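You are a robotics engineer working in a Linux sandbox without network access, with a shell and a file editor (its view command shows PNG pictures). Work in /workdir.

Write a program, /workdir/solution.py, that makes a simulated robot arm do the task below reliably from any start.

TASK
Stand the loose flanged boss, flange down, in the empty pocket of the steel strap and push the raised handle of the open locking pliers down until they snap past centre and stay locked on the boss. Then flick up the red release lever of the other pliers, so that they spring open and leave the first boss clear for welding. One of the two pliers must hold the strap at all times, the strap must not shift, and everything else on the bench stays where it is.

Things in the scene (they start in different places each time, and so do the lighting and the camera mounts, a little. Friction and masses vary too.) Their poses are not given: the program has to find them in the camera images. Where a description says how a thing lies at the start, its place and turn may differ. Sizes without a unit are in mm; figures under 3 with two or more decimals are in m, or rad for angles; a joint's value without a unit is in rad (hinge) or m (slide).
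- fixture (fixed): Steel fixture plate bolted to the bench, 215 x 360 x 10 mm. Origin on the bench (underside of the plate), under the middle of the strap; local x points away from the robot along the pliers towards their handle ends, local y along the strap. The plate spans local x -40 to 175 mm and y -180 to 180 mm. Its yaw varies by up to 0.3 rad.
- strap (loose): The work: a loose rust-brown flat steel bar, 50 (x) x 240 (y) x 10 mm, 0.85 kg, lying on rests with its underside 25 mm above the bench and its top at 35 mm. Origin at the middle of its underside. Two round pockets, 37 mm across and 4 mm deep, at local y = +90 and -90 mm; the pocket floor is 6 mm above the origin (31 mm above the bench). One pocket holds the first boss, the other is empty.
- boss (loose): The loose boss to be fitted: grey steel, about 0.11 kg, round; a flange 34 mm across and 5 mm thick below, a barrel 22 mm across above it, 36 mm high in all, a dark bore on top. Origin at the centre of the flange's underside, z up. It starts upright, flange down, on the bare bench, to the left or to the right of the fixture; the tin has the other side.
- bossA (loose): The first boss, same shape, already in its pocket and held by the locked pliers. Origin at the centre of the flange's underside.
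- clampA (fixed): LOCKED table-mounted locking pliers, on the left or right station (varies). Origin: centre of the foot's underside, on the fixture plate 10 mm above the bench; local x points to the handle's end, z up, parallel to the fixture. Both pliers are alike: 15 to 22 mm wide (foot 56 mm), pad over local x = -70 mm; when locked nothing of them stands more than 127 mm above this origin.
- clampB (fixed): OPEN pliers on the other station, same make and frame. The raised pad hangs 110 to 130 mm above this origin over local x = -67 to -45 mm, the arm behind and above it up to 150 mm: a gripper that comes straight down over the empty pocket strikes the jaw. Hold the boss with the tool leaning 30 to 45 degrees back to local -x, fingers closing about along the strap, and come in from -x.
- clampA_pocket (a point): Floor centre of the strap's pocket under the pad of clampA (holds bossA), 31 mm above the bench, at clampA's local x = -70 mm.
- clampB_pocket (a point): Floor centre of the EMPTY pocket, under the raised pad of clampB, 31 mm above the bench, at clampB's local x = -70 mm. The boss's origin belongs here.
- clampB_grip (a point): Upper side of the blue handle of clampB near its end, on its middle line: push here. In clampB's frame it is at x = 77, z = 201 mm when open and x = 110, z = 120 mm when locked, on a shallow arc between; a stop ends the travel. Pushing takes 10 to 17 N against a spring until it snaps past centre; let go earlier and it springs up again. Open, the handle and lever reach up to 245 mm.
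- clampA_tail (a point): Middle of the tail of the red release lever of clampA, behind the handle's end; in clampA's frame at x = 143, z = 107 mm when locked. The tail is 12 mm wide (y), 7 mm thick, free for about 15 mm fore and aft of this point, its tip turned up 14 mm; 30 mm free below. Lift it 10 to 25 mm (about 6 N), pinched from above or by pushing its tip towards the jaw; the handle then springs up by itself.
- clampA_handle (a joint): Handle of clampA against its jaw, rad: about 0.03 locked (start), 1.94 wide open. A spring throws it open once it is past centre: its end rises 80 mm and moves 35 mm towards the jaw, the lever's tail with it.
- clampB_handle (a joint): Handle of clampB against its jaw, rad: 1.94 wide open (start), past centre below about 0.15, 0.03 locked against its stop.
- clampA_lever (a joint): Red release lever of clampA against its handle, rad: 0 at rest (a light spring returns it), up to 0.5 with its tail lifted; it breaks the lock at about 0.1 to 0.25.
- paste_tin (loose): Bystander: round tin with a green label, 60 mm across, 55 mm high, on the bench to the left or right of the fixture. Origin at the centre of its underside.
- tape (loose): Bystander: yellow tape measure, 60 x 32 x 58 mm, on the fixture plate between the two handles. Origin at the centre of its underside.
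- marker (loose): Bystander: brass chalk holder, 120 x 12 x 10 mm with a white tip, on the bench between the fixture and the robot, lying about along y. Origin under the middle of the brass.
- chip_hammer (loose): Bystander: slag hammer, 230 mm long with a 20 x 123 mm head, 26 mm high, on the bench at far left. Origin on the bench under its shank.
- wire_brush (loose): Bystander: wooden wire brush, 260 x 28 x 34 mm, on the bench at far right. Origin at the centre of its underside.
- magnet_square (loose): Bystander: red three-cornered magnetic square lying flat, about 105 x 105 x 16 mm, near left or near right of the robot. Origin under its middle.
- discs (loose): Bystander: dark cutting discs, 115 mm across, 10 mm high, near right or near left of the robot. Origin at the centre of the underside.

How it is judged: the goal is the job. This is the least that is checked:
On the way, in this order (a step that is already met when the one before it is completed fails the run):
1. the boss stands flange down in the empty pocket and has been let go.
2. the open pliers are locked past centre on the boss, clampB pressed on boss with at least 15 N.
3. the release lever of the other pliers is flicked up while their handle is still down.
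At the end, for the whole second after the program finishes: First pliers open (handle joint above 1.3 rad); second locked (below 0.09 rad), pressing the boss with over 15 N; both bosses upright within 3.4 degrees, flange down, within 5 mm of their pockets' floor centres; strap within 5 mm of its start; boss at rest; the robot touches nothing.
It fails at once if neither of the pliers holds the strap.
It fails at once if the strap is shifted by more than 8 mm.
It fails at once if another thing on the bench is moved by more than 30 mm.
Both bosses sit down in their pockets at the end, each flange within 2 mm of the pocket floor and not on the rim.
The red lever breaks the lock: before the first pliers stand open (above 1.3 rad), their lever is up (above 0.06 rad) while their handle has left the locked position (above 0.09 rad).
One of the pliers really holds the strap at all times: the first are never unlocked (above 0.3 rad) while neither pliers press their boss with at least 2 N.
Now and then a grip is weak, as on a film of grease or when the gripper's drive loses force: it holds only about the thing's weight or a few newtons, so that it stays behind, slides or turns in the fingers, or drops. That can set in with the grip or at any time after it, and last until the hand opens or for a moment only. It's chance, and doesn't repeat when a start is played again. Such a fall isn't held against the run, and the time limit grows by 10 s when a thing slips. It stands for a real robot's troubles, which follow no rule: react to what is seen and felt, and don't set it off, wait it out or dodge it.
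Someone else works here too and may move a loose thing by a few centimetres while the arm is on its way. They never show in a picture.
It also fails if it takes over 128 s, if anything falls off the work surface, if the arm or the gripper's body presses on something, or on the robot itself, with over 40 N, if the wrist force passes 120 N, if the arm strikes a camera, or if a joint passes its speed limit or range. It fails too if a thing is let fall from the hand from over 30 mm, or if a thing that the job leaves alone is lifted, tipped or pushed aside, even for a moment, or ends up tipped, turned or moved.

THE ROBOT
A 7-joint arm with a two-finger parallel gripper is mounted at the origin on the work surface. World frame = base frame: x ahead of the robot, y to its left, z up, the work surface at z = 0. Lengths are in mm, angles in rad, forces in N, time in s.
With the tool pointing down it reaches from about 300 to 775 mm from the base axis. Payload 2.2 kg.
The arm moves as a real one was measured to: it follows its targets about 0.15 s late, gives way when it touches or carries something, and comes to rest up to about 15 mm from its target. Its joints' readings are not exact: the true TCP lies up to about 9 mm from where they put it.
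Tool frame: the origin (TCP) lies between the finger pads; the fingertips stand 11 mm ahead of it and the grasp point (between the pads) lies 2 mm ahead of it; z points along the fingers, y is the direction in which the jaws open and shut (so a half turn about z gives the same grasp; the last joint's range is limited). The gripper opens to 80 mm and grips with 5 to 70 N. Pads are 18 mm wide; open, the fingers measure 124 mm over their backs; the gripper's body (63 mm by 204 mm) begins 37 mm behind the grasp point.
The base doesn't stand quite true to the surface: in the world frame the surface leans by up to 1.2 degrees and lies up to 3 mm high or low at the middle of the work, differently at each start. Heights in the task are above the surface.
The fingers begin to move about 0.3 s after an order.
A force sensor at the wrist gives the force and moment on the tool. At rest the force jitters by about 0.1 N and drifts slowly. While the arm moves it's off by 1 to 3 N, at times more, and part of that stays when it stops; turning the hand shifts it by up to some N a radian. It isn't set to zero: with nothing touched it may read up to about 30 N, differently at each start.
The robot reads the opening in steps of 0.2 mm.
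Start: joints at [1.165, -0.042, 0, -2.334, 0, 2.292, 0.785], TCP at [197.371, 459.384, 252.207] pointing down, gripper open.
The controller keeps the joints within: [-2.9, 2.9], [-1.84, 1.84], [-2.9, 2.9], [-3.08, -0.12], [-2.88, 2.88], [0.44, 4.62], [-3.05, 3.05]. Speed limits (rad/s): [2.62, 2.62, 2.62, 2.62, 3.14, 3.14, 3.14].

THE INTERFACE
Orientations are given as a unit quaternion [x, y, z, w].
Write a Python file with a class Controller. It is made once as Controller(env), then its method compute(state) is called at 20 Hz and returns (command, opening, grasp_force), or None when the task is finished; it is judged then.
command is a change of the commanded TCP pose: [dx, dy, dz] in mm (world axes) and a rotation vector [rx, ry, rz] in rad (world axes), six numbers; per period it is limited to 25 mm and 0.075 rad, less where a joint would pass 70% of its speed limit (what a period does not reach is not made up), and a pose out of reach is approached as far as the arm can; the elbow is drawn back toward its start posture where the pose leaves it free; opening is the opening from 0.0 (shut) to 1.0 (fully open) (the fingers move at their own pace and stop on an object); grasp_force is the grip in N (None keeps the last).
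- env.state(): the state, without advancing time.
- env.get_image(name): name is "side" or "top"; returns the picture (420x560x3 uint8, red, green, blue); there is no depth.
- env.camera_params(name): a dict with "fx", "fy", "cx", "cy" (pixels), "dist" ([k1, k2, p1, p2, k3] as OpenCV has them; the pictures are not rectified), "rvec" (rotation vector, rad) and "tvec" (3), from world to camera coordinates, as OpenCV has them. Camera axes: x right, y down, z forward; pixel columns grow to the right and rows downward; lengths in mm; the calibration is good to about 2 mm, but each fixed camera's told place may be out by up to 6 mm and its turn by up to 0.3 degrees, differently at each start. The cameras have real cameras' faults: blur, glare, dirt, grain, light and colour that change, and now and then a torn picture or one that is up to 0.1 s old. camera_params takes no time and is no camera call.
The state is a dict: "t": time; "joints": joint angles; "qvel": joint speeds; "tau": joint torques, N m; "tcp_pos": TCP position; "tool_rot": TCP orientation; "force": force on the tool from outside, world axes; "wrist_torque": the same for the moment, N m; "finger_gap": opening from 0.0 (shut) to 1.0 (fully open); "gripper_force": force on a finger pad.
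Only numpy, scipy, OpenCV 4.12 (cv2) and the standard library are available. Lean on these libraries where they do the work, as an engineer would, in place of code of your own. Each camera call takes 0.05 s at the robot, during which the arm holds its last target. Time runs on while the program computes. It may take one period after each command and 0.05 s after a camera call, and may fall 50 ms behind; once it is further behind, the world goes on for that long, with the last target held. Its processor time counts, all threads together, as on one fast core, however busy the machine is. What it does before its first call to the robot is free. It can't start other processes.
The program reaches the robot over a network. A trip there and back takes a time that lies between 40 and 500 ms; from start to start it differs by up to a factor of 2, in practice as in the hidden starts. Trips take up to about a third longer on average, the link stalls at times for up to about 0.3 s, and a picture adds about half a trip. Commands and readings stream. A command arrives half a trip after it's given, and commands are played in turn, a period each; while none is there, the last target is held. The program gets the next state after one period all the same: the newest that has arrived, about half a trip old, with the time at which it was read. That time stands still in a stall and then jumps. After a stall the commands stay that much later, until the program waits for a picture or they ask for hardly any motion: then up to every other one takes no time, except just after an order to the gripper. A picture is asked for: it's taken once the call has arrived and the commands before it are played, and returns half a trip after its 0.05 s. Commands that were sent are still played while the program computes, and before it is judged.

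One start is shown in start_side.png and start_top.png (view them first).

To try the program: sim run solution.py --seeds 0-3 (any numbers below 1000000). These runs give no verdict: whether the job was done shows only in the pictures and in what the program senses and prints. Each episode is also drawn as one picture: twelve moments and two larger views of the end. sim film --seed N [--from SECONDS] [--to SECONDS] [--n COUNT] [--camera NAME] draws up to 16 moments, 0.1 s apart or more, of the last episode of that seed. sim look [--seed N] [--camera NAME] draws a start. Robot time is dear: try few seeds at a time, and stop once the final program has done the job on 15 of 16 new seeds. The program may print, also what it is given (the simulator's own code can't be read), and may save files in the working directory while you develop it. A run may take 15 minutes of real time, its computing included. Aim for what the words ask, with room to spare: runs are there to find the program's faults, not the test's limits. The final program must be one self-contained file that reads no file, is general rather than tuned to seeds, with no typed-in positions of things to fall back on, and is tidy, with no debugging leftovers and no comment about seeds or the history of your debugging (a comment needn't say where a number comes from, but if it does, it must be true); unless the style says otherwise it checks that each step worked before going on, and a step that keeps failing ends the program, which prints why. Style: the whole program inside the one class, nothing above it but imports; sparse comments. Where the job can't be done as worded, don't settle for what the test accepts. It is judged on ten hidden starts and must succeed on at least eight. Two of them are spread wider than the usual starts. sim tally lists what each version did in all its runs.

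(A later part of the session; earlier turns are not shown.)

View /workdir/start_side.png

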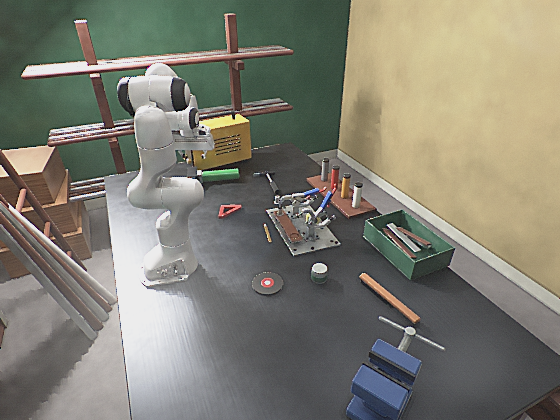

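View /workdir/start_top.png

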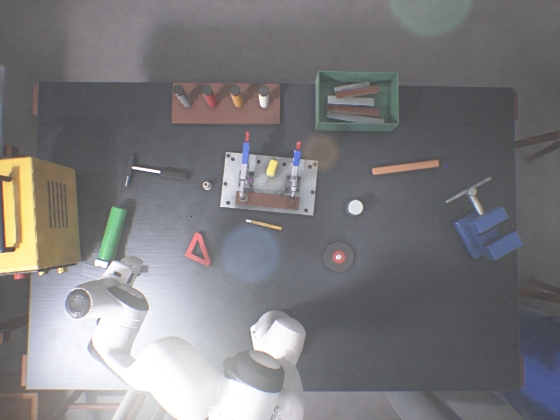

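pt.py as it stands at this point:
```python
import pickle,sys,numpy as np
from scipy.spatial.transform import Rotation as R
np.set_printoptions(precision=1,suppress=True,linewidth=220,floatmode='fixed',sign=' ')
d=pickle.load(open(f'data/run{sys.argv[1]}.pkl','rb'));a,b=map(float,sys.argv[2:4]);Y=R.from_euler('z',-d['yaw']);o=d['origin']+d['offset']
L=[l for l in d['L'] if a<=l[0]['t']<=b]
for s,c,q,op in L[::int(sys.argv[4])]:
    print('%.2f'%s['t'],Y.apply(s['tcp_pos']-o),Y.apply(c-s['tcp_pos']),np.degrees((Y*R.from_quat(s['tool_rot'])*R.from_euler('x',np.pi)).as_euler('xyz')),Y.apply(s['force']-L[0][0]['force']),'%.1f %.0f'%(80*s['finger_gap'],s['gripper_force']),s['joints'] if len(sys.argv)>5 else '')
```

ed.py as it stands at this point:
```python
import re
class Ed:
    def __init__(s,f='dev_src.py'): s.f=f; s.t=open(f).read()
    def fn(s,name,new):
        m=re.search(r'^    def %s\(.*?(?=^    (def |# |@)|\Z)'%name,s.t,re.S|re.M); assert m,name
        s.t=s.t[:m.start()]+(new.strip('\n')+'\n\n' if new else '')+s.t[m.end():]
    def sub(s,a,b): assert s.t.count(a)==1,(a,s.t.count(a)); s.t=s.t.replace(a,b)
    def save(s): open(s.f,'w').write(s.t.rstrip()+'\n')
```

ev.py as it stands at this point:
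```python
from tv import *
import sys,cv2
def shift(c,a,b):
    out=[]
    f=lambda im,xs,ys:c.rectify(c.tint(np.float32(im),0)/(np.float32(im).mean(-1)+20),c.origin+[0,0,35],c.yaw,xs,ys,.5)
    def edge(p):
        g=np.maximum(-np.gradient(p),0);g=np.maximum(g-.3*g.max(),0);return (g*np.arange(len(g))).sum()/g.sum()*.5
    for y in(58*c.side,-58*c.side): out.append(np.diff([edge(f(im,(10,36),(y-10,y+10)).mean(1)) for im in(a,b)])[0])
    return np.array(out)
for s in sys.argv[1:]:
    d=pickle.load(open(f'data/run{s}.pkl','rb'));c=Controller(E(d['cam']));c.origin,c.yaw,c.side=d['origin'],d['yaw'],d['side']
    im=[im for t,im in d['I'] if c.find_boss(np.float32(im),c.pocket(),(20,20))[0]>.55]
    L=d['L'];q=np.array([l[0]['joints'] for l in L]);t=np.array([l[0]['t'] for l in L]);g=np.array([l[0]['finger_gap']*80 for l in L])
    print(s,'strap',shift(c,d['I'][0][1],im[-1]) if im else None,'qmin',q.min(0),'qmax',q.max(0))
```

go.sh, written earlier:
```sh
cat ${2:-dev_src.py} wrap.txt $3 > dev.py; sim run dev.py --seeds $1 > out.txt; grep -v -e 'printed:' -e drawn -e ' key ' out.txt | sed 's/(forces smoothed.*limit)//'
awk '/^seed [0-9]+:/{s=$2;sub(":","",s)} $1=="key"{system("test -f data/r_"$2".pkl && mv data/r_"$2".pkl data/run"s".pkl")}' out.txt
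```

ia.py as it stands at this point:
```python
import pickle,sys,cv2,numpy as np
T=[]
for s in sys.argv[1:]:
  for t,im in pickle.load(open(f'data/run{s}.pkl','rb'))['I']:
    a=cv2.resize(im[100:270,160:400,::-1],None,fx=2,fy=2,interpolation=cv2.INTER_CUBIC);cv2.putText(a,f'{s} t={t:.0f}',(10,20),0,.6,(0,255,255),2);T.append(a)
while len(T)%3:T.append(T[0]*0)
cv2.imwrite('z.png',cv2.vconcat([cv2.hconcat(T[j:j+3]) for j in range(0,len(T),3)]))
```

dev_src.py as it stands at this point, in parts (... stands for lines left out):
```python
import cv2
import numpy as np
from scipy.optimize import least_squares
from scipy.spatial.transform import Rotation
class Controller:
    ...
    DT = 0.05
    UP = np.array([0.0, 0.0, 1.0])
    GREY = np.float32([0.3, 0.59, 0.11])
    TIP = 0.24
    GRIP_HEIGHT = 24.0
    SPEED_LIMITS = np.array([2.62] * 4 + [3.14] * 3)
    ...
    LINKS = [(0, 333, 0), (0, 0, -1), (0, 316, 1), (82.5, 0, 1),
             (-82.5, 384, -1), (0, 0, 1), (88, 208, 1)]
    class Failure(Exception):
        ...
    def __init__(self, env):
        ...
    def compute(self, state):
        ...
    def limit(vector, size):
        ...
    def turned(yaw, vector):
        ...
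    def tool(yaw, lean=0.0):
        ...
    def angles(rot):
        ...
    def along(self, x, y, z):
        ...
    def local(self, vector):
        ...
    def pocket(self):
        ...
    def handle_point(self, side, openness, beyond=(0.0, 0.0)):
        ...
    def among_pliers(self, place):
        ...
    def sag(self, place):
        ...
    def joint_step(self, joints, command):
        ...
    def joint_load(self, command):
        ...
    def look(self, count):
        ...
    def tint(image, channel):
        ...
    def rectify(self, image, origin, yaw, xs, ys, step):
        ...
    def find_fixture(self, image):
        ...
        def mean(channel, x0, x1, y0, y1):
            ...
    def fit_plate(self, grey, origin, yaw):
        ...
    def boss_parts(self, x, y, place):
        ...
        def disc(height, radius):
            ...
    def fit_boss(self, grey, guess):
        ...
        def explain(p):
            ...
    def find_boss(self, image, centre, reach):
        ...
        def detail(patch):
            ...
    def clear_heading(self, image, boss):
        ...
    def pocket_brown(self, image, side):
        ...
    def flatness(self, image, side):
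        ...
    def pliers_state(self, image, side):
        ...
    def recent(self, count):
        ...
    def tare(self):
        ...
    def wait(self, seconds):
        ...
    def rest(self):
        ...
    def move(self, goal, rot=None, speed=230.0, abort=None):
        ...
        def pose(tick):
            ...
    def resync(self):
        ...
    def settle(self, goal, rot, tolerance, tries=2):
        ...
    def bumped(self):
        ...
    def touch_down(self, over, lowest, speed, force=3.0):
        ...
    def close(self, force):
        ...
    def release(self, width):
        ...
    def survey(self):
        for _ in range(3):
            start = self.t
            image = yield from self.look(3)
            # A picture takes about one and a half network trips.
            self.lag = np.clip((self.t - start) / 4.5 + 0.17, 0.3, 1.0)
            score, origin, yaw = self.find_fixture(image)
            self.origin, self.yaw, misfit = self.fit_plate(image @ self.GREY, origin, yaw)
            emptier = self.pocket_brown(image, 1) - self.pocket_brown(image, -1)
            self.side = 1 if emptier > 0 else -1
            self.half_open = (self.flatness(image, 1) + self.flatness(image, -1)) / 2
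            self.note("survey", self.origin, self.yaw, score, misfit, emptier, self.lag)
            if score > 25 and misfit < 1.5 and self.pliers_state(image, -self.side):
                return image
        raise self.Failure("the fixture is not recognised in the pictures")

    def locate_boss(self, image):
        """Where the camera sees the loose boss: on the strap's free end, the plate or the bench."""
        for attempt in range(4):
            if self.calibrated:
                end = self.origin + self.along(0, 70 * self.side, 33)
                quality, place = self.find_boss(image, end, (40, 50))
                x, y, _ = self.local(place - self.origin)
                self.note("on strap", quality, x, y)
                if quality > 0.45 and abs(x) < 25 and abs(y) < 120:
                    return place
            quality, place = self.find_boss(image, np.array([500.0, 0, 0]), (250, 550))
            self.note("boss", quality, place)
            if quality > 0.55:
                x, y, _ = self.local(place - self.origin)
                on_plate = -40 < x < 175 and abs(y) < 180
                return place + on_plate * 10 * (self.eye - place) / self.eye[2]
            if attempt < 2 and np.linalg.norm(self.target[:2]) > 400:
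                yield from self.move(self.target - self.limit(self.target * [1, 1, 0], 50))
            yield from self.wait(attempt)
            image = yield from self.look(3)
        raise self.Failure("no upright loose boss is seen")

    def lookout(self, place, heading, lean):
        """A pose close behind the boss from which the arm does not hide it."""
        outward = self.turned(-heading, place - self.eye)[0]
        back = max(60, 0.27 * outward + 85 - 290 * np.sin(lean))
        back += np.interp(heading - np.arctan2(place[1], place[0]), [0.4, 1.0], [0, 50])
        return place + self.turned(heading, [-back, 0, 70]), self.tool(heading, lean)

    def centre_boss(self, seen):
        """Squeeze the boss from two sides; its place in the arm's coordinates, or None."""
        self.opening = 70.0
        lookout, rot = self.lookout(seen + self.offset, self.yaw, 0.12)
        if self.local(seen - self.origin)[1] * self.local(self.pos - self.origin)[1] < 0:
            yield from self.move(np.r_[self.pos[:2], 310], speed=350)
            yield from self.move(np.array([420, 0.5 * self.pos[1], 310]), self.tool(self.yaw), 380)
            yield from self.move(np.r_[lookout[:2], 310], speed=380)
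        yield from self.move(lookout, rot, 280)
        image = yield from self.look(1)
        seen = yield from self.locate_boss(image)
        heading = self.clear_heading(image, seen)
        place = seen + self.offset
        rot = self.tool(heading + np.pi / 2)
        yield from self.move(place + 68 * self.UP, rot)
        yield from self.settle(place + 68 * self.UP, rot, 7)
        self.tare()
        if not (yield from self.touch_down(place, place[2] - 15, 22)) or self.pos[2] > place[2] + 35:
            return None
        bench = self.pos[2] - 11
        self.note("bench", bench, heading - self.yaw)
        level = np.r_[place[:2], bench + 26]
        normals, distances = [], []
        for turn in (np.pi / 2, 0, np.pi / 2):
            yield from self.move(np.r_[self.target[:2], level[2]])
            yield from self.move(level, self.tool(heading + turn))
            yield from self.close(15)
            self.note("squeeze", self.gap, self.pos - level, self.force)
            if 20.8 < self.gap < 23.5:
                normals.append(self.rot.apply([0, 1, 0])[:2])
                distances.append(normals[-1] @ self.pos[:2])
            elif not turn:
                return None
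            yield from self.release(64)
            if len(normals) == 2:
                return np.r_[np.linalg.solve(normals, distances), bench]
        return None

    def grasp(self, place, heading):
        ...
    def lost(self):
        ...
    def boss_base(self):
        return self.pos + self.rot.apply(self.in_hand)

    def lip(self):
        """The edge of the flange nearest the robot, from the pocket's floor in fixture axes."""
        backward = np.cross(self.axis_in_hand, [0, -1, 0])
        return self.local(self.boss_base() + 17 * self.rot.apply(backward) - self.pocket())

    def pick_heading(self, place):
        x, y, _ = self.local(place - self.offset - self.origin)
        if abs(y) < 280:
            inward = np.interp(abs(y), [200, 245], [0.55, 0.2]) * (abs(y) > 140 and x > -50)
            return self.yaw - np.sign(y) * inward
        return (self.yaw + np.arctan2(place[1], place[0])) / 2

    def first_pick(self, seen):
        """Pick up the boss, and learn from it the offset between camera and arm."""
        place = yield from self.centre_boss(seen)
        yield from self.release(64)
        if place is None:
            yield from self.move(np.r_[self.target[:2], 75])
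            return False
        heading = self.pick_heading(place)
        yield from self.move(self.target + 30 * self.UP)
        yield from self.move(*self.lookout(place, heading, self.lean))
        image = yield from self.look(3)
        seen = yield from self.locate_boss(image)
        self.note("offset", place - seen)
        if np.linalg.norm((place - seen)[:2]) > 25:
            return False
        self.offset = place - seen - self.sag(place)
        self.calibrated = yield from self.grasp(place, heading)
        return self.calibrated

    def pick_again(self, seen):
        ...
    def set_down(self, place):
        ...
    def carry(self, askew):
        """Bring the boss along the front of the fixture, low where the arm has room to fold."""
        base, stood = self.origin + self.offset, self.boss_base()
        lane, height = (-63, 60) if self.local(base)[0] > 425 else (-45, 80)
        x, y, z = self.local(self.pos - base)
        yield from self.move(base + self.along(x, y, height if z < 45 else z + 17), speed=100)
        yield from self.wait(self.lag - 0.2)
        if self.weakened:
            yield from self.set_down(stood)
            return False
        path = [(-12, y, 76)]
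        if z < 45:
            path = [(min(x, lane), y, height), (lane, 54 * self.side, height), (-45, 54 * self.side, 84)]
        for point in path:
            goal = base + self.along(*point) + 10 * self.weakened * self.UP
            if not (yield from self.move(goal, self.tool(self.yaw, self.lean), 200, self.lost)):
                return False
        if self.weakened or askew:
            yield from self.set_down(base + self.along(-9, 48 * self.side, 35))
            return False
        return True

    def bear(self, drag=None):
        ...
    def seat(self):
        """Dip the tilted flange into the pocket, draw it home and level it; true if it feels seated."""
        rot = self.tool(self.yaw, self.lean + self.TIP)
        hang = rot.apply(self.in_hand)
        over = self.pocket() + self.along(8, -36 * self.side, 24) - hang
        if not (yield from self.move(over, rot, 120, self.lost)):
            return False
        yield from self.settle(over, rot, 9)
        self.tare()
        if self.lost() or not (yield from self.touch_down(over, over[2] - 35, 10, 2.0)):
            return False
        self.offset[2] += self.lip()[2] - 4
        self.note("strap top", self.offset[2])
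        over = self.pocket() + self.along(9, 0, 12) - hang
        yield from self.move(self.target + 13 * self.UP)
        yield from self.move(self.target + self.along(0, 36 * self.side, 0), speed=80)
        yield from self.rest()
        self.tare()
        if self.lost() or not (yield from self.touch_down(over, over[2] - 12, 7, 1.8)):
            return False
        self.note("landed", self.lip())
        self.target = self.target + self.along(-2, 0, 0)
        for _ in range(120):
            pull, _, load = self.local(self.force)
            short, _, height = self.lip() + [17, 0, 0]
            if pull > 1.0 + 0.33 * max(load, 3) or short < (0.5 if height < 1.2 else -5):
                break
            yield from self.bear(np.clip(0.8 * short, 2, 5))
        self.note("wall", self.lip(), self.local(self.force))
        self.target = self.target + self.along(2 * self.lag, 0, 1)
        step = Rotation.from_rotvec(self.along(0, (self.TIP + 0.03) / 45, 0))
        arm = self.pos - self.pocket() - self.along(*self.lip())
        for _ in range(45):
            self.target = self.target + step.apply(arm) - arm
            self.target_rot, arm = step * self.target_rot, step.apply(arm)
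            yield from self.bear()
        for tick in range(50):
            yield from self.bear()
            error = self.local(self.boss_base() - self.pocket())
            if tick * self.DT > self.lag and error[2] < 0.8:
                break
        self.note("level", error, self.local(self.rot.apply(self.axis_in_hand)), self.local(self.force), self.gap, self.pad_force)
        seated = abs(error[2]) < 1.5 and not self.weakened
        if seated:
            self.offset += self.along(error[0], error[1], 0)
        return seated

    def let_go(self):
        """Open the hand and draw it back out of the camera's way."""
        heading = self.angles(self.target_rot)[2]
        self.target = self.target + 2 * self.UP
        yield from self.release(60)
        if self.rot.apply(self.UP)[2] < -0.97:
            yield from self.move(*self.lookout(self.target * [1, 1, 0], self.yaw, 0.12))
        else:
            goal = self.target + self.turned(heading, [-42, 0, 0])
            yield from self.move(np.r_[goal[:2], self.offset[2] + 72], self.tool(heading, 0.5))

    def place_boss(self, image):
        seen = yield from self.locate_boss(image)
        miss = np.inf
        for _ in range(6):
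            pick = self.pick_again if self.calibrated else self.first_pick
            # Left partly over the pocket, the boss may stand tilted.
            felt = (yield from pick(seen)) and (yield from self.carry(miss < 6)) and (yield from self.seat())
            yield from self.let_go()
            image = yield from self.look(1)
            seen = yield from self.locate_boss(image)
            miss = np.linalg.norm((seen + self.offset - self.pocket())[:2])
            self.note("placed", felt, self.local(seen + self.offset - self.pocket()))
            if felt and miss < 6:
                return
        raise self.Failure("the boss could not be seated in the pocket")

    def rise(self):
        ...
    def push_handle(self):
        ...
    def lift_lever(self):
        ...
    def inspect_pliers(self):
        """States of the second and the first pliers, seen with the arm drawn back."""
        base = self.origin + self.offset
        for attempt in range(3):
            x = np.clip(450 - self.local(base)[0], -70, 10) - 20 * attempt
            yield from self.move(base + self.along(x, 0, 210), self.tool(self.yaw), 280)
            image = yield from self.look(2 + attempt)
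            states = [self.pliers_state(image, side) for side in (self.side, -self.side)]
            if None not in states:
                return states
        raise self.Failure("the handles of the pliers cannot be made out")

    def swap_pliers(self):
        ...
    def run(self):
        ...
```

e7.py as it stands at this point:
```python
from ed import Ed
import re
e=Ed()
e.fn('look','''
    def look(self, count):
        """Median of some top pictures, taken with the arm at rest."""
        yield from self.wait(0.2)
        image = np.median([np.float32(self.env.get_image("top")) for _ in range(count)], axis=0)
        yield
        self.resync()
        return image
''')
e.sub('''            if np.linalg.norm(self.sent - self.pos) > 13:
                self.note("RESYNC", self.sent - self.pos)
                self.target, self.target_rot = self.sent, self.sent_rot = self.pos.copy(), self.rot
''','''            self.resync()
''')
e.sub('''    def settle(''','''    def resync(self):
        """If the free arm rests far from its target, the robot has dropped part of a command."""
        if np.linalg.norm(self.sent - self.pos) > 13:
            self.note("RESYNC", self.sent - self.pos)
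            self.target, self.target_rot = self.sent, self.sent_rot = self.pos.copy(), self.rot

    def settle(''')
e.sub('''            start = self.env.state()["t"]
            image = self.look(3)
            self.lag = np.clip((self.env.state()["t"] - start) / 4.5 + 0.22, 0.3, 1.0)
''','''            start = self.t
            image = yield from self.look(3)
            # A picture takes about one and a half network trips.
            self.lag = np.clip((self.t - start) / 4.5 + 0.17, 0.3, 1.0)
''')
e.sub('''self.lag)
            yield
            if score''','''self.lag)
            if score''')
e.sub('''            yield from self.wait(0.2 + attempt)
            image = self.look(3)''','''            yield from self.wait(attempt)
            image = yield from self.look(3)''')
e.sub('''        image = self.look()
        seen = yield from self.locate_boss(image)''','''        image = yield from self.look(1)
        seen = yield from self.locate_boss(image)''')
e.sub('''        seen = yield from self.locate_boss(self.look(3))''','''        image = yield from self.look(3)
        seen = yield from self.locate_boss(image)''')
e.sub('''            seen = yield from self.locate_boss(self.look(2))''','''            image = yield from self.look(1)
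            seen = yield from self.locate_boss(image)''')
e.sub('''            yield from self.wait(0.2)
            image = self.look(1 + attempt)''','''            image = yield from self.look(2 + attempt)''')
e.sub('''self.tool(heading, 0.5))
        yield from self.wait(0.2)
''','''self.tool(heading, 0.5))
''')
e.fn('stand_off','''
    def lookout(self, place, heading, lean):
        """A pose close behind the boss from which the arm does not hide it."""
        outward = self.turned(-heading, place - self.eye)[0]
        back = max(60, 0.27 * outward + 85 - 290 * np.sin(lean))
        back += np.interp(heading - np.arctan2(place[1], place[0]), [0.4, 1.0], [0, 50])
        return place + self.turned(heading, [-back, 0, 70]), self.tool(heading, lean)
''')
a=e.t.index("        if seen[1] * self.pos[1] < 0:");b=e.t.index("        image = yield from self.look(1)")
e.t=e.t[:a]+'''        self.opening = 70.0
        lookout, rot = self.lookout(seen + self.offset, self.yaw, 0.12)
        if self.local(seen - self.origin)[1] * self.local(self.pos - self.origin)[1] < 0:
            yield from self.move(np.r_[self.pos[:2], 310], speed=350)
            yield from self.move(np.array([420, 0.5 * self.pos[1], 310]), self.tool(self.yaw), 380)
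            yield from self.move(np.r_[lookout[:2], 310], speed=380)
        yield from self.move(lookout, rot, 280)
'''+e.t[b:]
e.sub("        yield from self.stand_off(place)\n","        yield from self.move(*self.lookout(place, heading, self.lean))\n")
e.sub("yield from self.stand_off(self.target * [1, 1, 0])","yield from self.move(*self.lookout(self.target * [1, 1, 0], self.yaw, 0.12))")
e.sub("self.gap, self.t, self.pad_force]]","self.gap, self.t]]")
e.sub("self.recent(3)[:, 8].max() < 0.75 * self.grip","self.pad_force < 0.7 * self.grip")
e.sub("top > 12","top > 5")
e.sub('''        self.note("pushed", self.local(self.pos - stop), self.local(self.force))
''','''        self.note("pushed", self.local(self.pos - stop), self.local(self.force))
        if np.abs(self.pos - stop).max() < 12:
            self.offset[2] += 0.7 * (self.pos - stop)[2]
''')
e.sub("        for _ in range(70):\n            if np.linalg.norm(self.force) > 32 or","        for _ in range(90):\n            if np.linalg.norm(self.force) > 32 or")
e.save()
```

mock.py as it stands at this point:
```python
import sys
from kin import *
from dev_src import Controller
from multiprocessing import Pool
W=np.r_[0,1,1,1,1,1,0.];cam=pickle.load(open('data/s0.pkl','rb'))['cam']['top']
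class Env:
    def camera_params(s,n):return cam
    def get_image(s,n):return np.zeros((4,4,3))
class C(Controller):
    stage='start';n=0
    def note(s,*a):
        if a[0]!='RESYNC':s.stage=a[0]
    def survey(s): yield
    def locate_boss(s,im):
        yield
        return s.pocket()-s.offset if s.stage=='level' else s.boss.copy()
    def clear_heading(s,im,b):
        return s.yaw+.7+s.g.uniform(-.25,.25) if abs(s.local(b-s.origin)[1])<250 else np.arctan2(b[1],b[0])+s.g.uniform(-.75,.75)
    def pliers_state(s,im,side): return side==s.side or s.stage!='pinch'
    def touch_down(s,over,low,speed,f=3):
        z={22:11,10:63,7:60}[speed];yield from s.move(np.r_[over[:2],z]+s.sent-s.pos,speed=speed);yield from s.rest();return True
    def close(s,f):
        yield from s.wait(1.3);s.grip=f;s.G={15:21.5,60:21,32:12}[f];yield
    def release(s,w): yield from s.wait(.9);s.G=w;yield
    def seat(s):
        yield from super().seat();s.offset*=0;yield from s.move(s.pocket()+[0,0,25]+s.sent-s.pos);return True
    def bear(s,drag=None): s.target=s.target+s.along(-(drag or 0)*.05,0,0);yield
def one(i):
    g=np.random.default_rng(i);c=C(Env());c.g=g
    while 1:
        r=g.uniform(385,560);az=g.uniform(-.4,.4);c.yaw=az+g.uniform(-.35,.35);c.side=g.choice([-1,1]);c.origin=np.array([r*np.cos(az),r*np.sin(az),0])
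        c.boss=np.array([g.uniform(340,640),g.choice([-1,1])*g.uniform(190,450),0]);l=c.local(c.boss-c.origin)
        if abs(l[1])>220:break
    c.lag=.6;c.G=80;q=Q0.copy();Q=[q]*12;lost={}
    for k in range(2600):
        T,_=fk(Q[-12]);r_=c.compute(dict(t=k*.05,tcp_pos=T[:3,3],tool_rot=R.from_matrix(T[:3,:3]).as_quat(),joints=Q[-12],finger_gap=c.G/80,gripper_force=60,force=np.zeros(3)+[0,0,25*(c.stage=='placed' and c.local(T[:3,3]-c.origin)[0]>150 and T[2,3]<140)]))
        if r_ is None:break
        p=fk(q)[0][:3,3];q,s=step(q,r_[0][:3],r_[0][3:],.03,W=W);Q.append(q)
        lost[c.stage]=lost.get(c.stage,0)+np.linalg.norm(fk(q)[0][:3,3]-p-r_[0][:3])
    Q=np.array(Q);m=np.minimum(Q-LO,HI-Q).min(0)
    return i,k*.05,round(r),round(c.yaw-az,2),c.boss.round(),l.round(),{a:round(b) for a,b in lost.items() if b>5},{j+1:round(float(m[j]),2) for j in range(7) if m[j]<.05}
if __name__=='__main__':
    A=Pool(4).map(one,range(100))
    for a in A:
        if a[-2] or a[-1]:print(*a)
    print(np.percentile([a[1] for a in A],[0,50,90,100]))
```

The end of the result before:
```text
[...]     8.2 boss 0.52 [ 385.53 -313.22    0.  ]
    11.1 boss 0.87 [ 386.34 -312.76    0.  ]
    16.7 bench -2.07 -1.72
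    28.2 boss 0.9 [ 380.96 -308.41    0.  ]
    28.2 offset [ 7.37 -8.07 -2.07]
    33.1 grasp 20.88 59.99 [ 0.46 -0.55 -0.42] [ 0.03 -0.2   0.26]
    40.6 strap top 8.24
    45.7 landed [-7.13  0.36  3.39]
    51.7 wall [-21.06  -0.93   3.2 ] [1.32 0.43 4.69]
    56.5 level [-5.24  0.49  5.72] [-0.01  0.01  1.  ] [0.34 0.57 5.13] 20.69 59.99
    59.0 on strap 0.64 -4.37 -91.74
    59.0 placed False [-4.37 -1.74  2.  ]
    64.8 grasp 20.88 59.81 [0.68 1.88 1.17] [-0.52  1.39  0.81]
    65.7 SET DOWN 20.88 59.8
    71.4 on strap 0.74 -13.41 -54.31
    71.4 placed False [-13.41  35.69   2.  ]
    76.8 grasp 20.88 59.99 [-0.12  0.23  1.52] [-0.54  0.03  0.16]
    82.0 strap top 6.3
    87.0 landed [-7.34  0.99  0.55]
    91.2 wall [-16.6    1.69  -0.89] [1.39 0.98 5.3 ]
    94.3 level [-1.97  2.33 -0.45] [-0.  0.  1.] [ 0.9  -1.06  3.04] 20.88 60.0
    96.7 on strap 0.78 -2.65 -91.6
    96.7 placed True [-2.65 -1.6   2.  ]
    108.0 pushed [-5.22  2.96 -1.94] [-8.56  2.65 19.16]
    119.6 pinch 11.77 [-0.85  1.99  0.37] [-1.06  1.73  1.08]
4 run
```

```bash
cd /workdir; python3 - <<'E'
import pickle,cv2,numpy as np
T=[]
for s,ks in((0,(3,5)),(1,(2,)),(5,(1,4,5))):
  I=pickle.load(open(f'data/run{s}.pkl','rb'))['I']
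  for k in ks:
    t,im=I[k];a=cv2.resize(im[120:290,170:410,::-1],None,fx=2.6,fy=2.6,interpolation=cv2.INTER_CUBIC);cv2.putText(a,f'{s} t={t:.0f}',(10,20),0,.6,(0,255,255),2);T.append(a)
cv2.imwrite('z.png',cv2.vconcat([cv2.hconcat(T[j:j+3]) for j in range(0,len(T),3)]))
E
python3 pt.py 0 28 30.5 3; python3 pt.py 5 38 42 6;  python3 pt.py 4 53 59 8
```

View /workdir/z.png

```text
28.00 [-236.1  435.8   56.4] [  58.8 -122.5    3.6] [ -0.4 -35.1   2.8] [ 0.0  0.0  0.0] 20.7 60 
28.15 [-227.0  424.8   55.1] [  61.8 -138.8    4.9] [ -1.1 -35.9   1.8] [ 0.5  0.1 -2.2] 20.7 60 
28.31 [-210.0  398.2   54.5] [  56.8 -139.5    5.5] [ -2.5 -37.0   1.6] [-0.5 -1.2 -0.6] 20.7 60 
28.42 [-197.9  376.3   55.2] [  56.7 -144.9    4.8] [ -2.8 -37.8   1.4] [-1.1 -3.0  0.9] 20.7 60 
28.42 [-197.9  376.3   55.2] [  68.7 -172.2    4.8] [ -2.8 -37.8   1.4] [-1.1 -3.0  0.9] 20.7 60 
28.73 [-173.6  317.8   57.1] [  56.5 -140.9    2.9] [ -2.5 -38.1   0.1] [-0.7 -1.6  0.2] 20.7 60 
28.91 [-159.6  283.5   57.0] [  54.5 -133.9    3.0] [ -2.5 -37.9  -0.1] [ 0.5 -3.1 -0.4] 20.7 60 
29.06 [-149.8  260.1   57.0] [  56.7 -137.9    3.0] [ -2.4 -37.6  -0.2] [ 0.2 -0.6  0.9] 20.7 60 
29.20 [-139.5  234.8   56.9] [  58.5 -139.9    3.1] [ -2.6 -37.5  -0.1] [ 0.8 -3.4 -0.2] 20.7 60 
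29.30 [-131.5  215.6   56.7] [  61.9 -146.4    3.3] [ -2.8 -37.4   0.0] [-0.9 -3.0  1.1] 20.7 60 
29.46 [-119.1  186.0   56.3] [  55.4 -130.5    3.7] [ -2.9 -37.1   0.1] [-0.7 -1.4  0.2] 20.7 60 
29.64 [-105.2  152.6   55.9] [ 44.4 -98.6   7.1] [ -2.9 -36.7   0.1] [-0.1 -1.3 -2.1] 20.7 60 
29.82 [-91.5 120.8  56.2] [ 39.0 -66.8  17.8] [ -2.7 -36.5   0.0] [-0.3 -0.1  1.2] 25.6 0 
29.97 [-79.7  93.4  56.2] [ 34.0 -39.4  26.8] [ -2.6 -36.2  -0.0] [ 0.9 -0.3  0.1] 26.4 0 
30.09 [-70.8  70.8  56.6] [ 28.4 -17.3  27.4] [ -2.3 -35.9  -0.2] [ 0.7 -2.7  1.4] 26.4 0 
30.15 [-67.8  61.4  56.7] [35.9 -9.6 27.3] [ -2.1 -35.8  -0.4] [-0.4 -3.5  1.6] 26.4 0 
30.33 [-61.9  46.4  57.3] [ 44.9   3.1  26.7] [ -1.5 -35.6  -0.6] [ 0.3 -3.1  1.0] 24.9 0 
38.04 [-50.0 -58.7  61.4] [ 52.3   2.3  11.0] [ -0.3 -36.7   0.6] [ 0.0  0.0  0.0] 20.9 60 
38.33 [-38.7 -55.8  76.2] [42.0 -0.5 -3.9] [ -0.6 -37.5   0.8] [ 1.6 -0.3  0.1] 20.9 60 
38.64 [-17.5 -56.5  79.2] [20.8  0.2 -6.9] [ -1.4 -42.9   2.0] [ 1.6 -1.4  1.0] 20.9 60 
38.89 [ -1.9 -56.0  69.2] [ 5.2 -0.3  3.1] [ -0.8 -47.4   1.5] [ 0.9 -0.2  0.2] 24.1 0 
39.17 [  1.4 -56.5  68.4] [ 1.9  0.2  3.9] [ -0.5 -48.5   1.0] [ 0.7 -0.2  1.4] 26.4 0 
39.55 [  2.3 -56.2  66.7] [ 1.0 -0.2  5.6] [ -0.3 -48.8   0.8] [ 0.7 -0.0  2.0] 20.9 60 
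39.84 [  2.3 -56.1  66.7] [ 1.2 -0.3  3.1] [ -0.2 -48.8   0.8] [ 0.5  0.4  1.4] 20.7 60 
40.12 [  2.3 -56.0  66.7] [ 1.4 -0.5  0.1] [ -0.3 -48.8   0.8] [ 0.4  0.1  1.7] 20.7 60 
40.41 [  2.4 -55.9  66.7] [ 1.6 -0.6 -2.9] [ -0.3 -48.8   0.8] [ 0.2  0.2  2.5] 20.7 60 
40.68 [  2.8 -56.0  66.6] [ 1.3 -0.5 14.8] [ -0.5 -49.1   0.9] [ 0.3  0.5  5.1] 20.7 60 
41.03 [  3.5 -56.2  66.5] [  0.6 -13.0  14.9] [ -0.6 -49.4   0.9] [-1.0  0.3  8.0] 20.7 60 
41.34 [  4.1 -56.3  66.7] [ -0.0 -32.7  14.7] [ -0.8 -49.7   1.0] [-0.6 -0.0  5.3] 20.7 60 
41.65 [  7.6 -60.7  78.1] [ -3.5 -31.9   3.3] [ -1.2 -50.6   0.9] [ 0.8  0.4  0.6] 20.7 60 
41.91 [  4.5 -73.9  78.3] [ -0.4 -18.7   3.1] [ -1.5 -50.4   1.0] [ 1.1  1.0  0.3] 20.7 60 
53.03 [-8.8 71.8 66.1] [ 1.3  0.5 -1.8] [  0.3 -35.8  -0.2] [ 0.0  0.0  0.0] 20.9 60 
53.48 [-8.6 71.7 66.1] [  0.2   0.1  12.3] [  0.3 -35.8  -0.2] [ 0.1  0.3  0.5] 20.9 60 
53.85 [-8.1 72.0 66.9] [-0.6 -0.3 16.2] [  0.4 -35.9  -0.3] [ 0.4 -0.4 -3.2] 20.9 60 
54.23 [-4.6 75.0 78.9] [-4.7 -6.9  4.6] [  1.2 -36.0  -0.6] [ 0.6  0.5 -2.6] 20.9 60 
54.64 [-9.0 72.0 77.1] [  9.5 -17.6   9.9] [  0.7 -35.6  -0.5] [ 0.2  0.2 -3.3] 20.9 60 
55.07 [-6.2 57.4 86.5] [ 6.9 -3.4  0.6] [ -0.5 -44.9   0.8] [ 0.4 -0.3 -2.5] 20.9 60 
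55.45 [-1.8 54.5 83.3] [ 2.5 -0.5  3.9] [ -1.6 -47.9   2.1] [ 0.4  0.0 -3.3] 20.9 60 
55.84 [-1.5 54.6 83.5] [ 2.8 -0.8  0.6] [ -1.6 -48.0   2.1] [ 0.6 -0.1 -3.2] 20.9 60 
56.27 [-1.4 54.0 83.4] [ 3.4 -0.3 -3.3] [ -1.6 -47.9   2.0] [ 0.9 -0.1 -3.0] 20.9 60 
56.64 [-1.2 53.3 80.1] [ 3.9  0.5 -3.9] [ -1.8 -47.8   2.2] [ 1.0 -0.2 -3.1] 20.9 60 
57.06 [-0.5 53.3 76.8] [ 3.7  0.8 -4.7] [ -1.9 -47.8   2.3] [ 0.6 -0.2 -3.2] 20.9 60 
57.47 [  0.1  53.4  72.7] [ 3.4  0.9 -4.5] [ -2.0 -47.8   2.4] [ 0.9 -0.0 -3.3] 20.9 60 
57.86 [  0.6  53.7  68.8] [ 3.0  0.8 -4.6] [ -2.1 -47.8   2.4] [ 1.1  0.0 -2.0] 20.9 60 
58.17 [  1.2  53.8  68.6] [  2.4   2.4  11.7] [ -2.0 -48.2   2.4] [-0.3 -0.3  0.6] 20.9 60 
58.67 [  2.0  54.3  69.0] [  1.5  27.2  11.3] [ -1.8 -48.8   2.3] [ 0.5  0.3 -3.4] 20.9 60 
59.00 [  4.2  60.0  75.5] [-0.6 30.5  4.8] [ -0.8 -49.4   1.6] [ 0.9 -0.6 -3.2] 20.9 60
```

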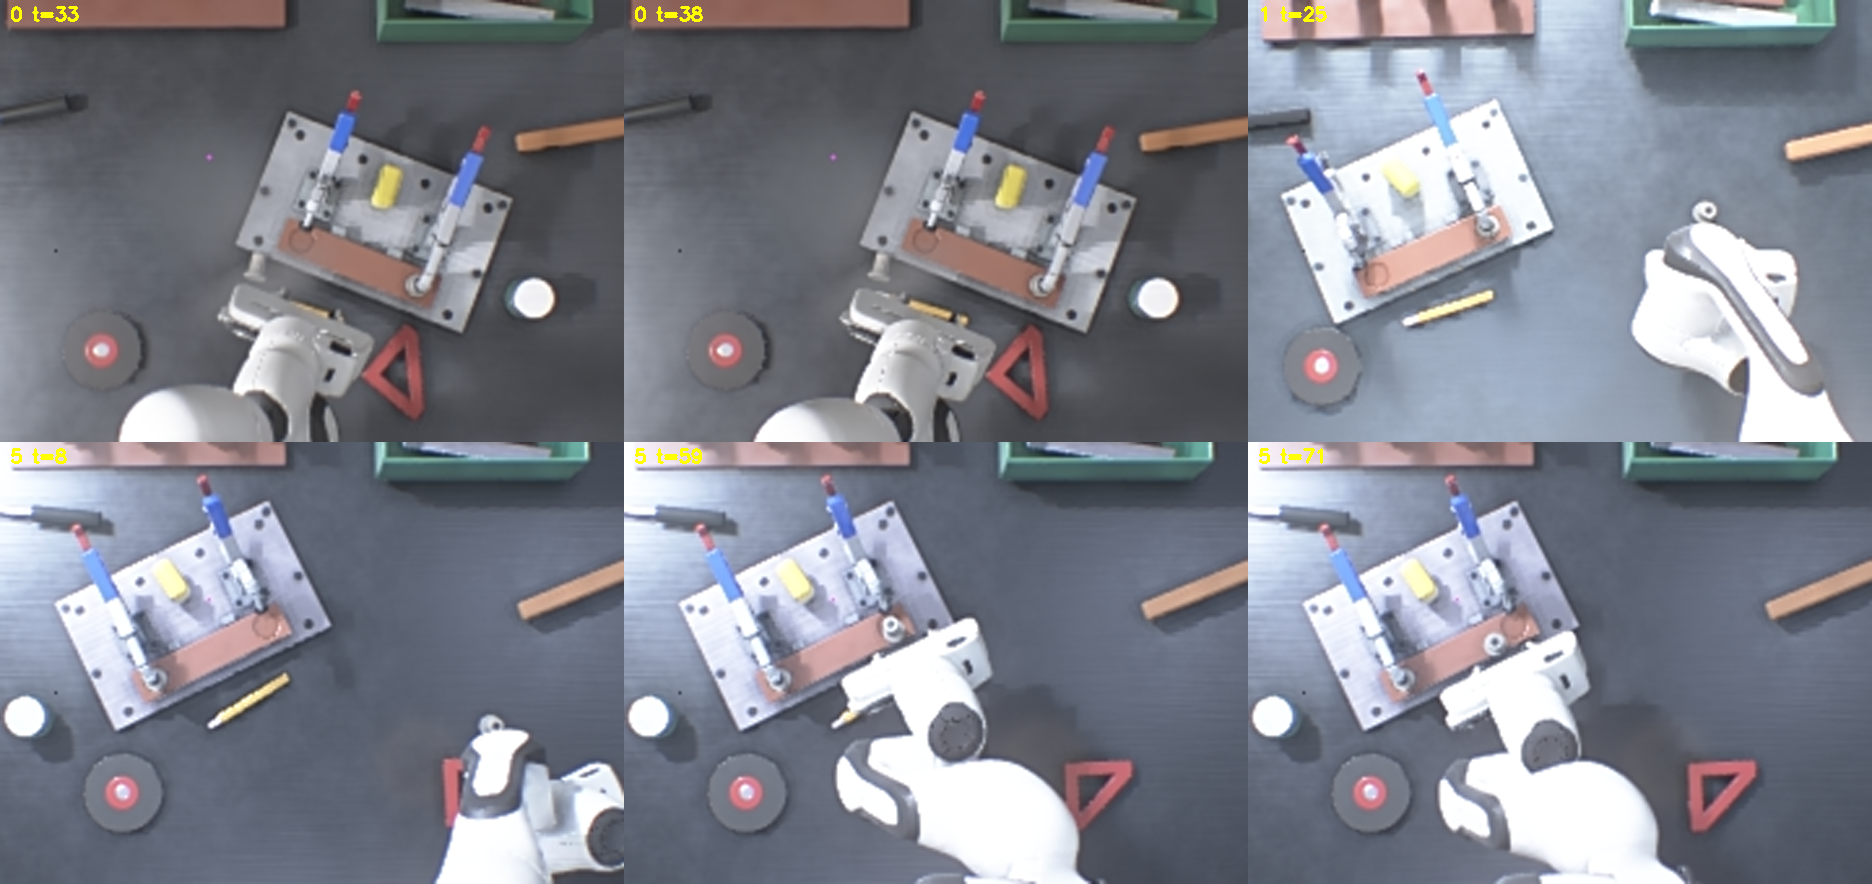

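```bash
cd /workdir; cat > e9.py <<'E'
from ed import Ed
e=Ed()
e.fn('pick_heading','''
    def pick_heading(self, place):
        """Near the fixture, the wide hand is turned so that it clears the pliers."""
        x, y, _ = self.local(place - self.offset - self.origin)
        if abs(y) < 280:
            inward = np.interp(abs(y), [200, 240, 270], [0.55, 0.2, 0]) * (abs(y) > 140 and x > -50)
            return self.yaw - np.sign(y) * inward
        radial = np.arctan2(place[1], place[0])
        return radial + np.clip((self.yaw - radial) / 2, -0.5, 0.2)
''')
e.sub('''        lookout, rot = self.lookout(seen + self.offset, self.yaw, 0.12)
''','''        lookout, rot = self.upright_lookout(seen + self.offset)
''')
e.sub("self.lookout(self.target * [1, 1, 0], self.yaw, 0.12)","self.upright_lookout(self.target * [1, 1, 0])")
e.sub('''    def centre_boss(''','''    def upright_lookout(self, place):
        near = abs(self.local(place - self.origin)[1]) < 300
        return self.lookout(place, self.yaw if near else self.pick_heading(place), 0.12)

    def centre_boss(''')
e.sub("def locate_boss(self, image):","def locate_boss(self, image, demand=0.55):")
e.sub("if quality > 0.55:","if quality > (0.55 if attempt else demand):")
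e.sub('''        image = yield from self.look(3)
        seen = yield from self.locate_boss(image)''','''        image = yield from self.look(3)
        seen = yield from self.locate_boss(image, 0.72)''')
e.sub("[:2]) > 25:","[:2]) > 28:")
e.sub('''abs(y) < 120:
                    return place
''','''abs(y) < 120:
                    return np.r_[place[:2], 35 if np.hypot(x, y - 90 * self.side) > 6 else 32]
''')
e.sub('''        self.offset[2] += self.lip()[2] - 4
''','''        if self.weakened:
            return False
        self.offset[2] += self.lip()[2] - 4
''')
e.sub('''        seated = abs(error[2]) < 1.5 and not self.weakened
        if seated:
            self.offset += self.along(error[0], error[1], 0)
        return seated
''','''        return abs(error[2]) < 1.5 and not self.weakened
''')
e.sub('''            yield from self.let_go()
''','''            left = self.boss_base() if self.calibrated and not self.lost() else None
            firm = not self.weakened
            yield from self.let_go()
''')
e.sub('''            miss = np.linalg''','''            if left is not None and seen[2] > 30:
                # Even a boss that slipped is still midway between the fingers.
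                x, y, _ = self.local(left - seen - self.offset)
                self.note("correction", x, y, firm)
                if np.hypot(x, y) < 20:
                    self.offset += self.along(x * firm, y, 0)
            miss = np.linalg''')
e.sub("self.look(2 + attempt)","self.look(1 + attempt)")
e.sub("self.lean), 200, self.lost","self.lean), 170, self.lost")
e.save()
E
python3 e9.py; sed -i 's/def locate_boss(s,im)/def locate_boss(s,im,d=0)/' mock.py; OMP_NUM_THREADS=1 python3 mock.py; bash go.sh 4,5 dev_src.py fault.txt | grep -v -e squeeze -e flatness;  bash go.sh 20-23 | grep -v -e flatness; python3 ev.py 20 21 22 23
```

```text
3 68.8 400 0.21 [368. 303.   0.] [-23. 386.   0.] {} {4: 0.02}
8 76.25 417 0.22 [ 417. -344.    0.] [  18. -242.    0.] {'grasp': 10} {5: 0.0}
31 74.2 394 0.34 [ 517. -446.    0.] [ 110. -354.    0.] {'grasp': 9, 'placed': 91} {4: 0.0}
34 70.45 386 -0.18 [485. 395.   0.] [149. 266.   0.] {'placed': 123} {4: 0.0}
36 72.35000000000001 417 0.28 [ 545. -323.    0.] [  71. -309.    0.] {} {4: 0.05}
44 68.95 406 -0.07 [389. 413.   0.] [-136.  472.    0.] {} {4: 0.03}
53 69.25 387 -0.12 [371. 363.   0.] [  7. 296.   0.] {} {4: 0.03}
65 73.55 393 -0.09 [ 623. -345.    0.] [ 254. -333.    0.] {} {4: 0.02}
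85 73.9 393 -0.03 [ 604. -396.    0.] [ 230. -377.    0.] {} {4: 0.03}
[67.7   71.225 73.225 76.25 ]
seed 4: ran (122.7 s, 0.28 s of it while the program computed)
  peaks : {'wrist_N': 26.38, 'joint_speed': 0.51}
    1.6 survey [467.88 -39.55   0.  ] -0.22 47.96 0.26 0.82 0.53
    FAULT miss
    1.6 boss 0.87 [532.24 310.03   0.  ]
    4.0 boss 0.87 [532.25 310.01   0.  ]
    9.5 bench 6.23 0.75
    19.1 boss 0.82 [526.67 308.36   0.  ]
    19.1 offset [9.68 4.14 6.23]
    22.1 grasp 21.45 14.63 [-2.01 -1.41  2.35] [-0.15  0.15  0.56]
    23.1 SET DOWN 21.45 14.5
    28.4 on strap 0.0 0.0 70.0
    28.4 boss 0.67 [526.91 304.09   0.  ]
    28.4 placed False [-18.17 258.2  -31.  ]
    32.6 grasp 20.88 59.78 [-2.52 -1.39  1.05] [ 0.01 -0.01 -0.31]
    41.0 strap top 6.83
    44.8 landed [-7.03  0.53  3.95]
    50.8 wall [-21.81  -3.3    3.71] [ 1.41 -0.37  4.52]
    55.5 level [-6.18 -2.75  4.29] [-0.01 -0.    1.  ] [0.12 0.37 4.59] 20.88 59.79
    57.7 on strap 0.79 -8.02 70.39
    57.7 correction 1.84 16.86 True
    57.7 placed False [ -8.02 -19.61   4.  ]
    62.4 grasp 20.88 60.0 [-0.35  0.28  1.44] [-0.37 -0.09  0.86]
    68.2 on strap 0.0 0.0 70.0
    68.2 boss 0.39 [284.16 -13.64   0.  ]
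    70.4 on strap 0.66 -17.55 55.01
    70.4 placed False [-17.55 -34.99   4.  ]
    75.3 grasp 20.88 59.99 [ 0.   -0.74  1.85] [-0.29 -0.    0.55]
    79.8 strap top 6.75
    84.4 landed [-7.37 -0.38 -0.  ]
    88.5 wall [-16.91   1.69  -0.56] [ 1.56 -0.09  5.4 ]
    91.4 level [-0.96  1.51 -0.21] [-0. -0.  1.] [1.16 0.29 3.38] 20.88 59.99
    93.3 on strap 0.79 -0.59 90.81
    93.3 correction -0.37 0.71 True
    93.3 placed True [-0.59  0.81  1.  ]
    103.9 pushed [-4.94 -1.83 -2.84] [-9.51 -2.57 19.09]
    113.6 pinch 11.77 [-0.92 -4.25  0.42] [-0.67 -3.49  0.45]
seed 5: ran (97.74 s, 0.27 s of it while the program computed)
  peaks : {'wrist_N': 27.97, 'joint_speed': 0.57}
    2.3 survey [501.2  103.56   0.  ] 0.44 46.57 0.34 -1.0 0.67
    FAULT high
    2.3 boss 0.86 [ 386.44 -312.75    0.  ]
    8.0 boss 0.87 [ 386.34 -312.73    0.  ]
    13.1 bench 12.0 -0.97
    24.0 boss 0.9 [ 381.49 -307.5     0.  ]
    24.0 offset [ 7.75 -8.64 12.  ]
    28.0 grasp 20.69 59.98 [-0.98 -0.97 -3.61] [-0.06 -0.05  0.19]
    39.1 on strap 0.77 6.21 -60.07
    39.1 correction 1.05 6.2 False
    39.1 placed False [ 6.21 29.93  4.  ]
    44.5 grasp 20.69 60.0 [-0.22  0.08  1.22] [-0.05 -0.3   0.09]
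    49.9 strap top 11.8
    55.1 landed [-7.22  0.16  0.45]
    59.2 wall [-16.55  -3.22  -1.02] [ 1.15 -0.39  5.46]
    62.2 level [-1.07 -3.07 -0.32] [-0.02  0.01  1.  ] [ 0.63 -0.46  4.27] 20.69 60.0
    64.8 on strap 0.76 -2.6 -91.68
    64.8 correction 1.52 -1.39 True
    64.8 placed True [-2.6  -1.68  1.  ]
    76.7 pushed [-4.67  1.9  -6.9 ] [-8.33  2.6  19.08]
    87.6 pinch 11.77 [-1.07  0.31  0.7 ] [-0.04 -0.28  0.17]
2 run
seed 20: ran (83.68 s, 0.16 s of it while the program computed)
  peaks : {'wrist_N': 29.6, 'joint_speed': 0.51}; upsets: ['boss was moved 26 mm at 3.4 s']
    2.1 survey [419.02  53.59   0.  ] 0.05 47.76 0.46 -0.98 0.63
    2.1 boss 0.67 [523.53 405.73   0.  ]
    4.4 boss 0.63 [502.57 421.36   0.  ]
    9.8 bench 2.54 -0.11
    12.0 squeeze 21.45 [ 4.21  3.75 -5.64] [ 0.12 -0.17 -0.39]
    15.8 squeeze 21.45 [ 2.04  2.04 -3.49] [0.96 0.33 1.36]
    20.8 boss 0.63 [498.7  413.64   0.  ]
    23.5 boss 0.65 [498.73 413.58   0.  ]
    23.5 offset [7.94 9.75 2.54]
    28.4 grasp 20.88 59.96 [-0.03  0.12  0.79] [-0.06  0.16  0.02]
    40.3 strap top 5.38
    45.1 landed [-6.73  1.14  1.23]
    48.7 wall [-16.5    1.54   0.52] [0.73 0.53 4.  ]
    51.7 level [-0.8   0.14  0.8 ] [-0.03  0.01  1.  ] [0.88 0.57 3.5 ] 20.88 59.96
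    54.1 on strap 0.6 -3.37 -89.87
    54.1 correction 2.56 0.01 True
    54.1 placed True [-3.37  0.13  1.  ]
    64.8 pushed [-5.39  1.27  1.39] [-10.3    1.44  19.52]
    73.8 pinch 11.77 [-2.8   1.64 -1.04] [ 0.81  0.67 -0.42]
seed 21: ran (84.25 s, 0.71 s of it while the program computed)
  peaks : {'wrist_N': 29.31, 'joint_speed': 0.52}
    2.2 survey [442.05  31.52   0.  ] 0.01 48.51 0.54 -0.89 0.65
    2.2 boss 0.9 [ 504.44 -437.47    0.  ]
    8.1 boss 0.91 [ 504.45 -437.47    0.  ]
    13.3 bench 10.85 -0.73
    15.3 squeeze 21.45 [ 4.44 -3.75 -5.52] [0.01 0.15 0.11]
    19.1 squeeze 21.45 [ 2.09 -2.97 -3.05] [ 0.24 -0.47  1.97]
    24.8 boss 0.9 [ 508.09 -431.75    0.  ]
    24.8 offset [  0.2  -10.15  10.85]
    29.4 grasp 20.88 59.86 [-0.25 -0.25  1.22] [-0.   -0.12  0.25]
    39.5 strap top 6.34
    44.3 landed [-8.    0.72  0.35]
    48.0 wall [-16.64  -0.19   0.21] [1.24 0.1  4.64]
    50.9 level [-0.19 -0.34  0.43] [-0.01  0.01  1.  ] [1.41 0.27 4.21] 20.88 59.86
    53.5 on strap 0.67 -1.97 -90.28
    53.5 correction 1.79 -0.05 True
    53.5 placed True [-1.97 -0.28  1.  ]
    64.8 pushed [-4.68  1.41 -3.55] [-9.32  1.21 19.37]
    74.3 pinch 11.77 [-3.18  1.6  -1.03] [-0.28  2.13 -0.7 ]
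seed 22: ran (78.15 s, 0.14 s of it while the program computed)
  peaks : {'wrist_N': 27.94, 'joint_speed': 0.5}
    1.6 survey [498.68  -7.87   0.  ] 0.4 47.35 0.18 -0.88 0.52
    1.6 boss 0.89 [ 496.35 -280.97    0.  ]
    7.0 boss 0.82 [ 496.57 -280.97    0.  ]
    12.1 bench 4.57 -0.16
    13.9 squeeze 21.45 [ 3.74 -1.76 -5.73] [-0.41  0.22 -0.15]
    17.5 squeeze 21.45 [ 2.1  -1.78 -2.17] [0.13 0.23 2.11]
    22.1 boss 0.94 [ 491.7  -280.71    0.  ]
    22.1 offset [ 8.53 -1.65  4.57]
    27.1 grasp 20.88 59.71 [-0.93 -2.84 -2.79] [ 0.06 -0.06  0.04]
    33.7 strap top 4.35
    39.1 landed [-7.16  0.46  0.12]
    43.4 wall [-16.5   -1.08  -0.27] [2.04 0.36 6.04]
    46.3 level [0.66 1.51 0.18] [-0.04  0.01  1.  ] [0.9  0.53 4.29] 20.88 59.72
    48.6 on strap 0.87 -1.36 -89.09
    48.6 correction 2.02 0.6 True
    48.6 placed True [-1.36  0.91  1.  ]
    59.5 pushed [-4.7   2.78 -3.68] [-8.32  3.74 19.17]
    68.9 pinch 11.77 [-0.59  1.9   1.01] [-3.35  1.6   2.01]
seed 23: ran (79.57 s, 0.22 s of it while the program computed)
  peaks : {'wrist_N': 27.11, 'joint_speed': 0.47}; upsets: ['boss was moved 27 mm at 2.7 s']
    1.6 survey [453.06 -70.24   0.  ] -0.0 47.87 0.29 0.78 0.53
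    1.6 boss 0.56 [487.9  420.81   0.  ]
    3.8 boss 0.71 [509.26 437.85   0.  ]
    9.3 bench 4.95 0.71
    11.3 squeeze 21.45 [ 3.67  3.86 -5.69] [ 0.11 -0.03 -0.34]
    15.2 squeeze 21.45 [ 2.03  2.2  -3.66] [ 0.77 -0.38  0.9 ]
    19.6 boss 0.68 [509.6  432.77   0.  ]
    21.9 boss 0.74 [509.54 432.79   0.  ]
    21.9 offset [3.49 8.8  4.95]
    26.6 grasp 20.88 59.99 [ 0.03  0.4  -0.03] [-0.37 -0.09  0.73]
    36.0 strap top 7.88
    40.6 landed [-10.81   0.37  -0.32]
    44.7 wall [-16.33   0.72  -0.61] [2.25 0.37 3.72]
    47.5 level [ 0.86  0.93 -0.5 ] [-0.01  0.    1.  ] [2.49 0.41 2.7 ] 20.88 60.0
    49.6 on strap 0.74 -3.31 90.24
    49.6 correction 4.17 0.69 True
    49.6 placed True [-3.31  0.24  1.  ]
    60.3 pushed [-5.27 -0.84 -0.18] [-9.95 -0.65 19.26]
    70.0 pinch 11.77 [-0.62 -1.71  1.14] [-1.18 -0.38  0.32]
4 run
20 strap [ 0.01 -0.4 ] qmin [-0.34 -0.3  -0.87 -2.96 -0.5   2.19 -0.01] qmax [ 1.89  0.82  0.24 -1.72  0.33  4.28  1.66]
21 strap [-0.1  -0.06] qmin [-1.86 -0.43 -0.74 -2.94 -0.4   2.14 -0.78] qmax [ 1.16  0.84  0.85 -1.67  0.47  4.23  1.26]
22 strap [ 0.89 -1.52] qmin [-1.62 -0.42 -0.72 -2.65 -0.53  2.14 -1.53] qmax [ 1.16  0.93  1.   -1.82  0.78  3.73  0.89]
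23 strap [0.18 0.01] qmin [-0.33 -0.22 -0.83 -2.89 -0.41  2.15 -0.75] qmax [ 1.8   0.86  0.21 -1.65  0.27  4.25  1.74]
```

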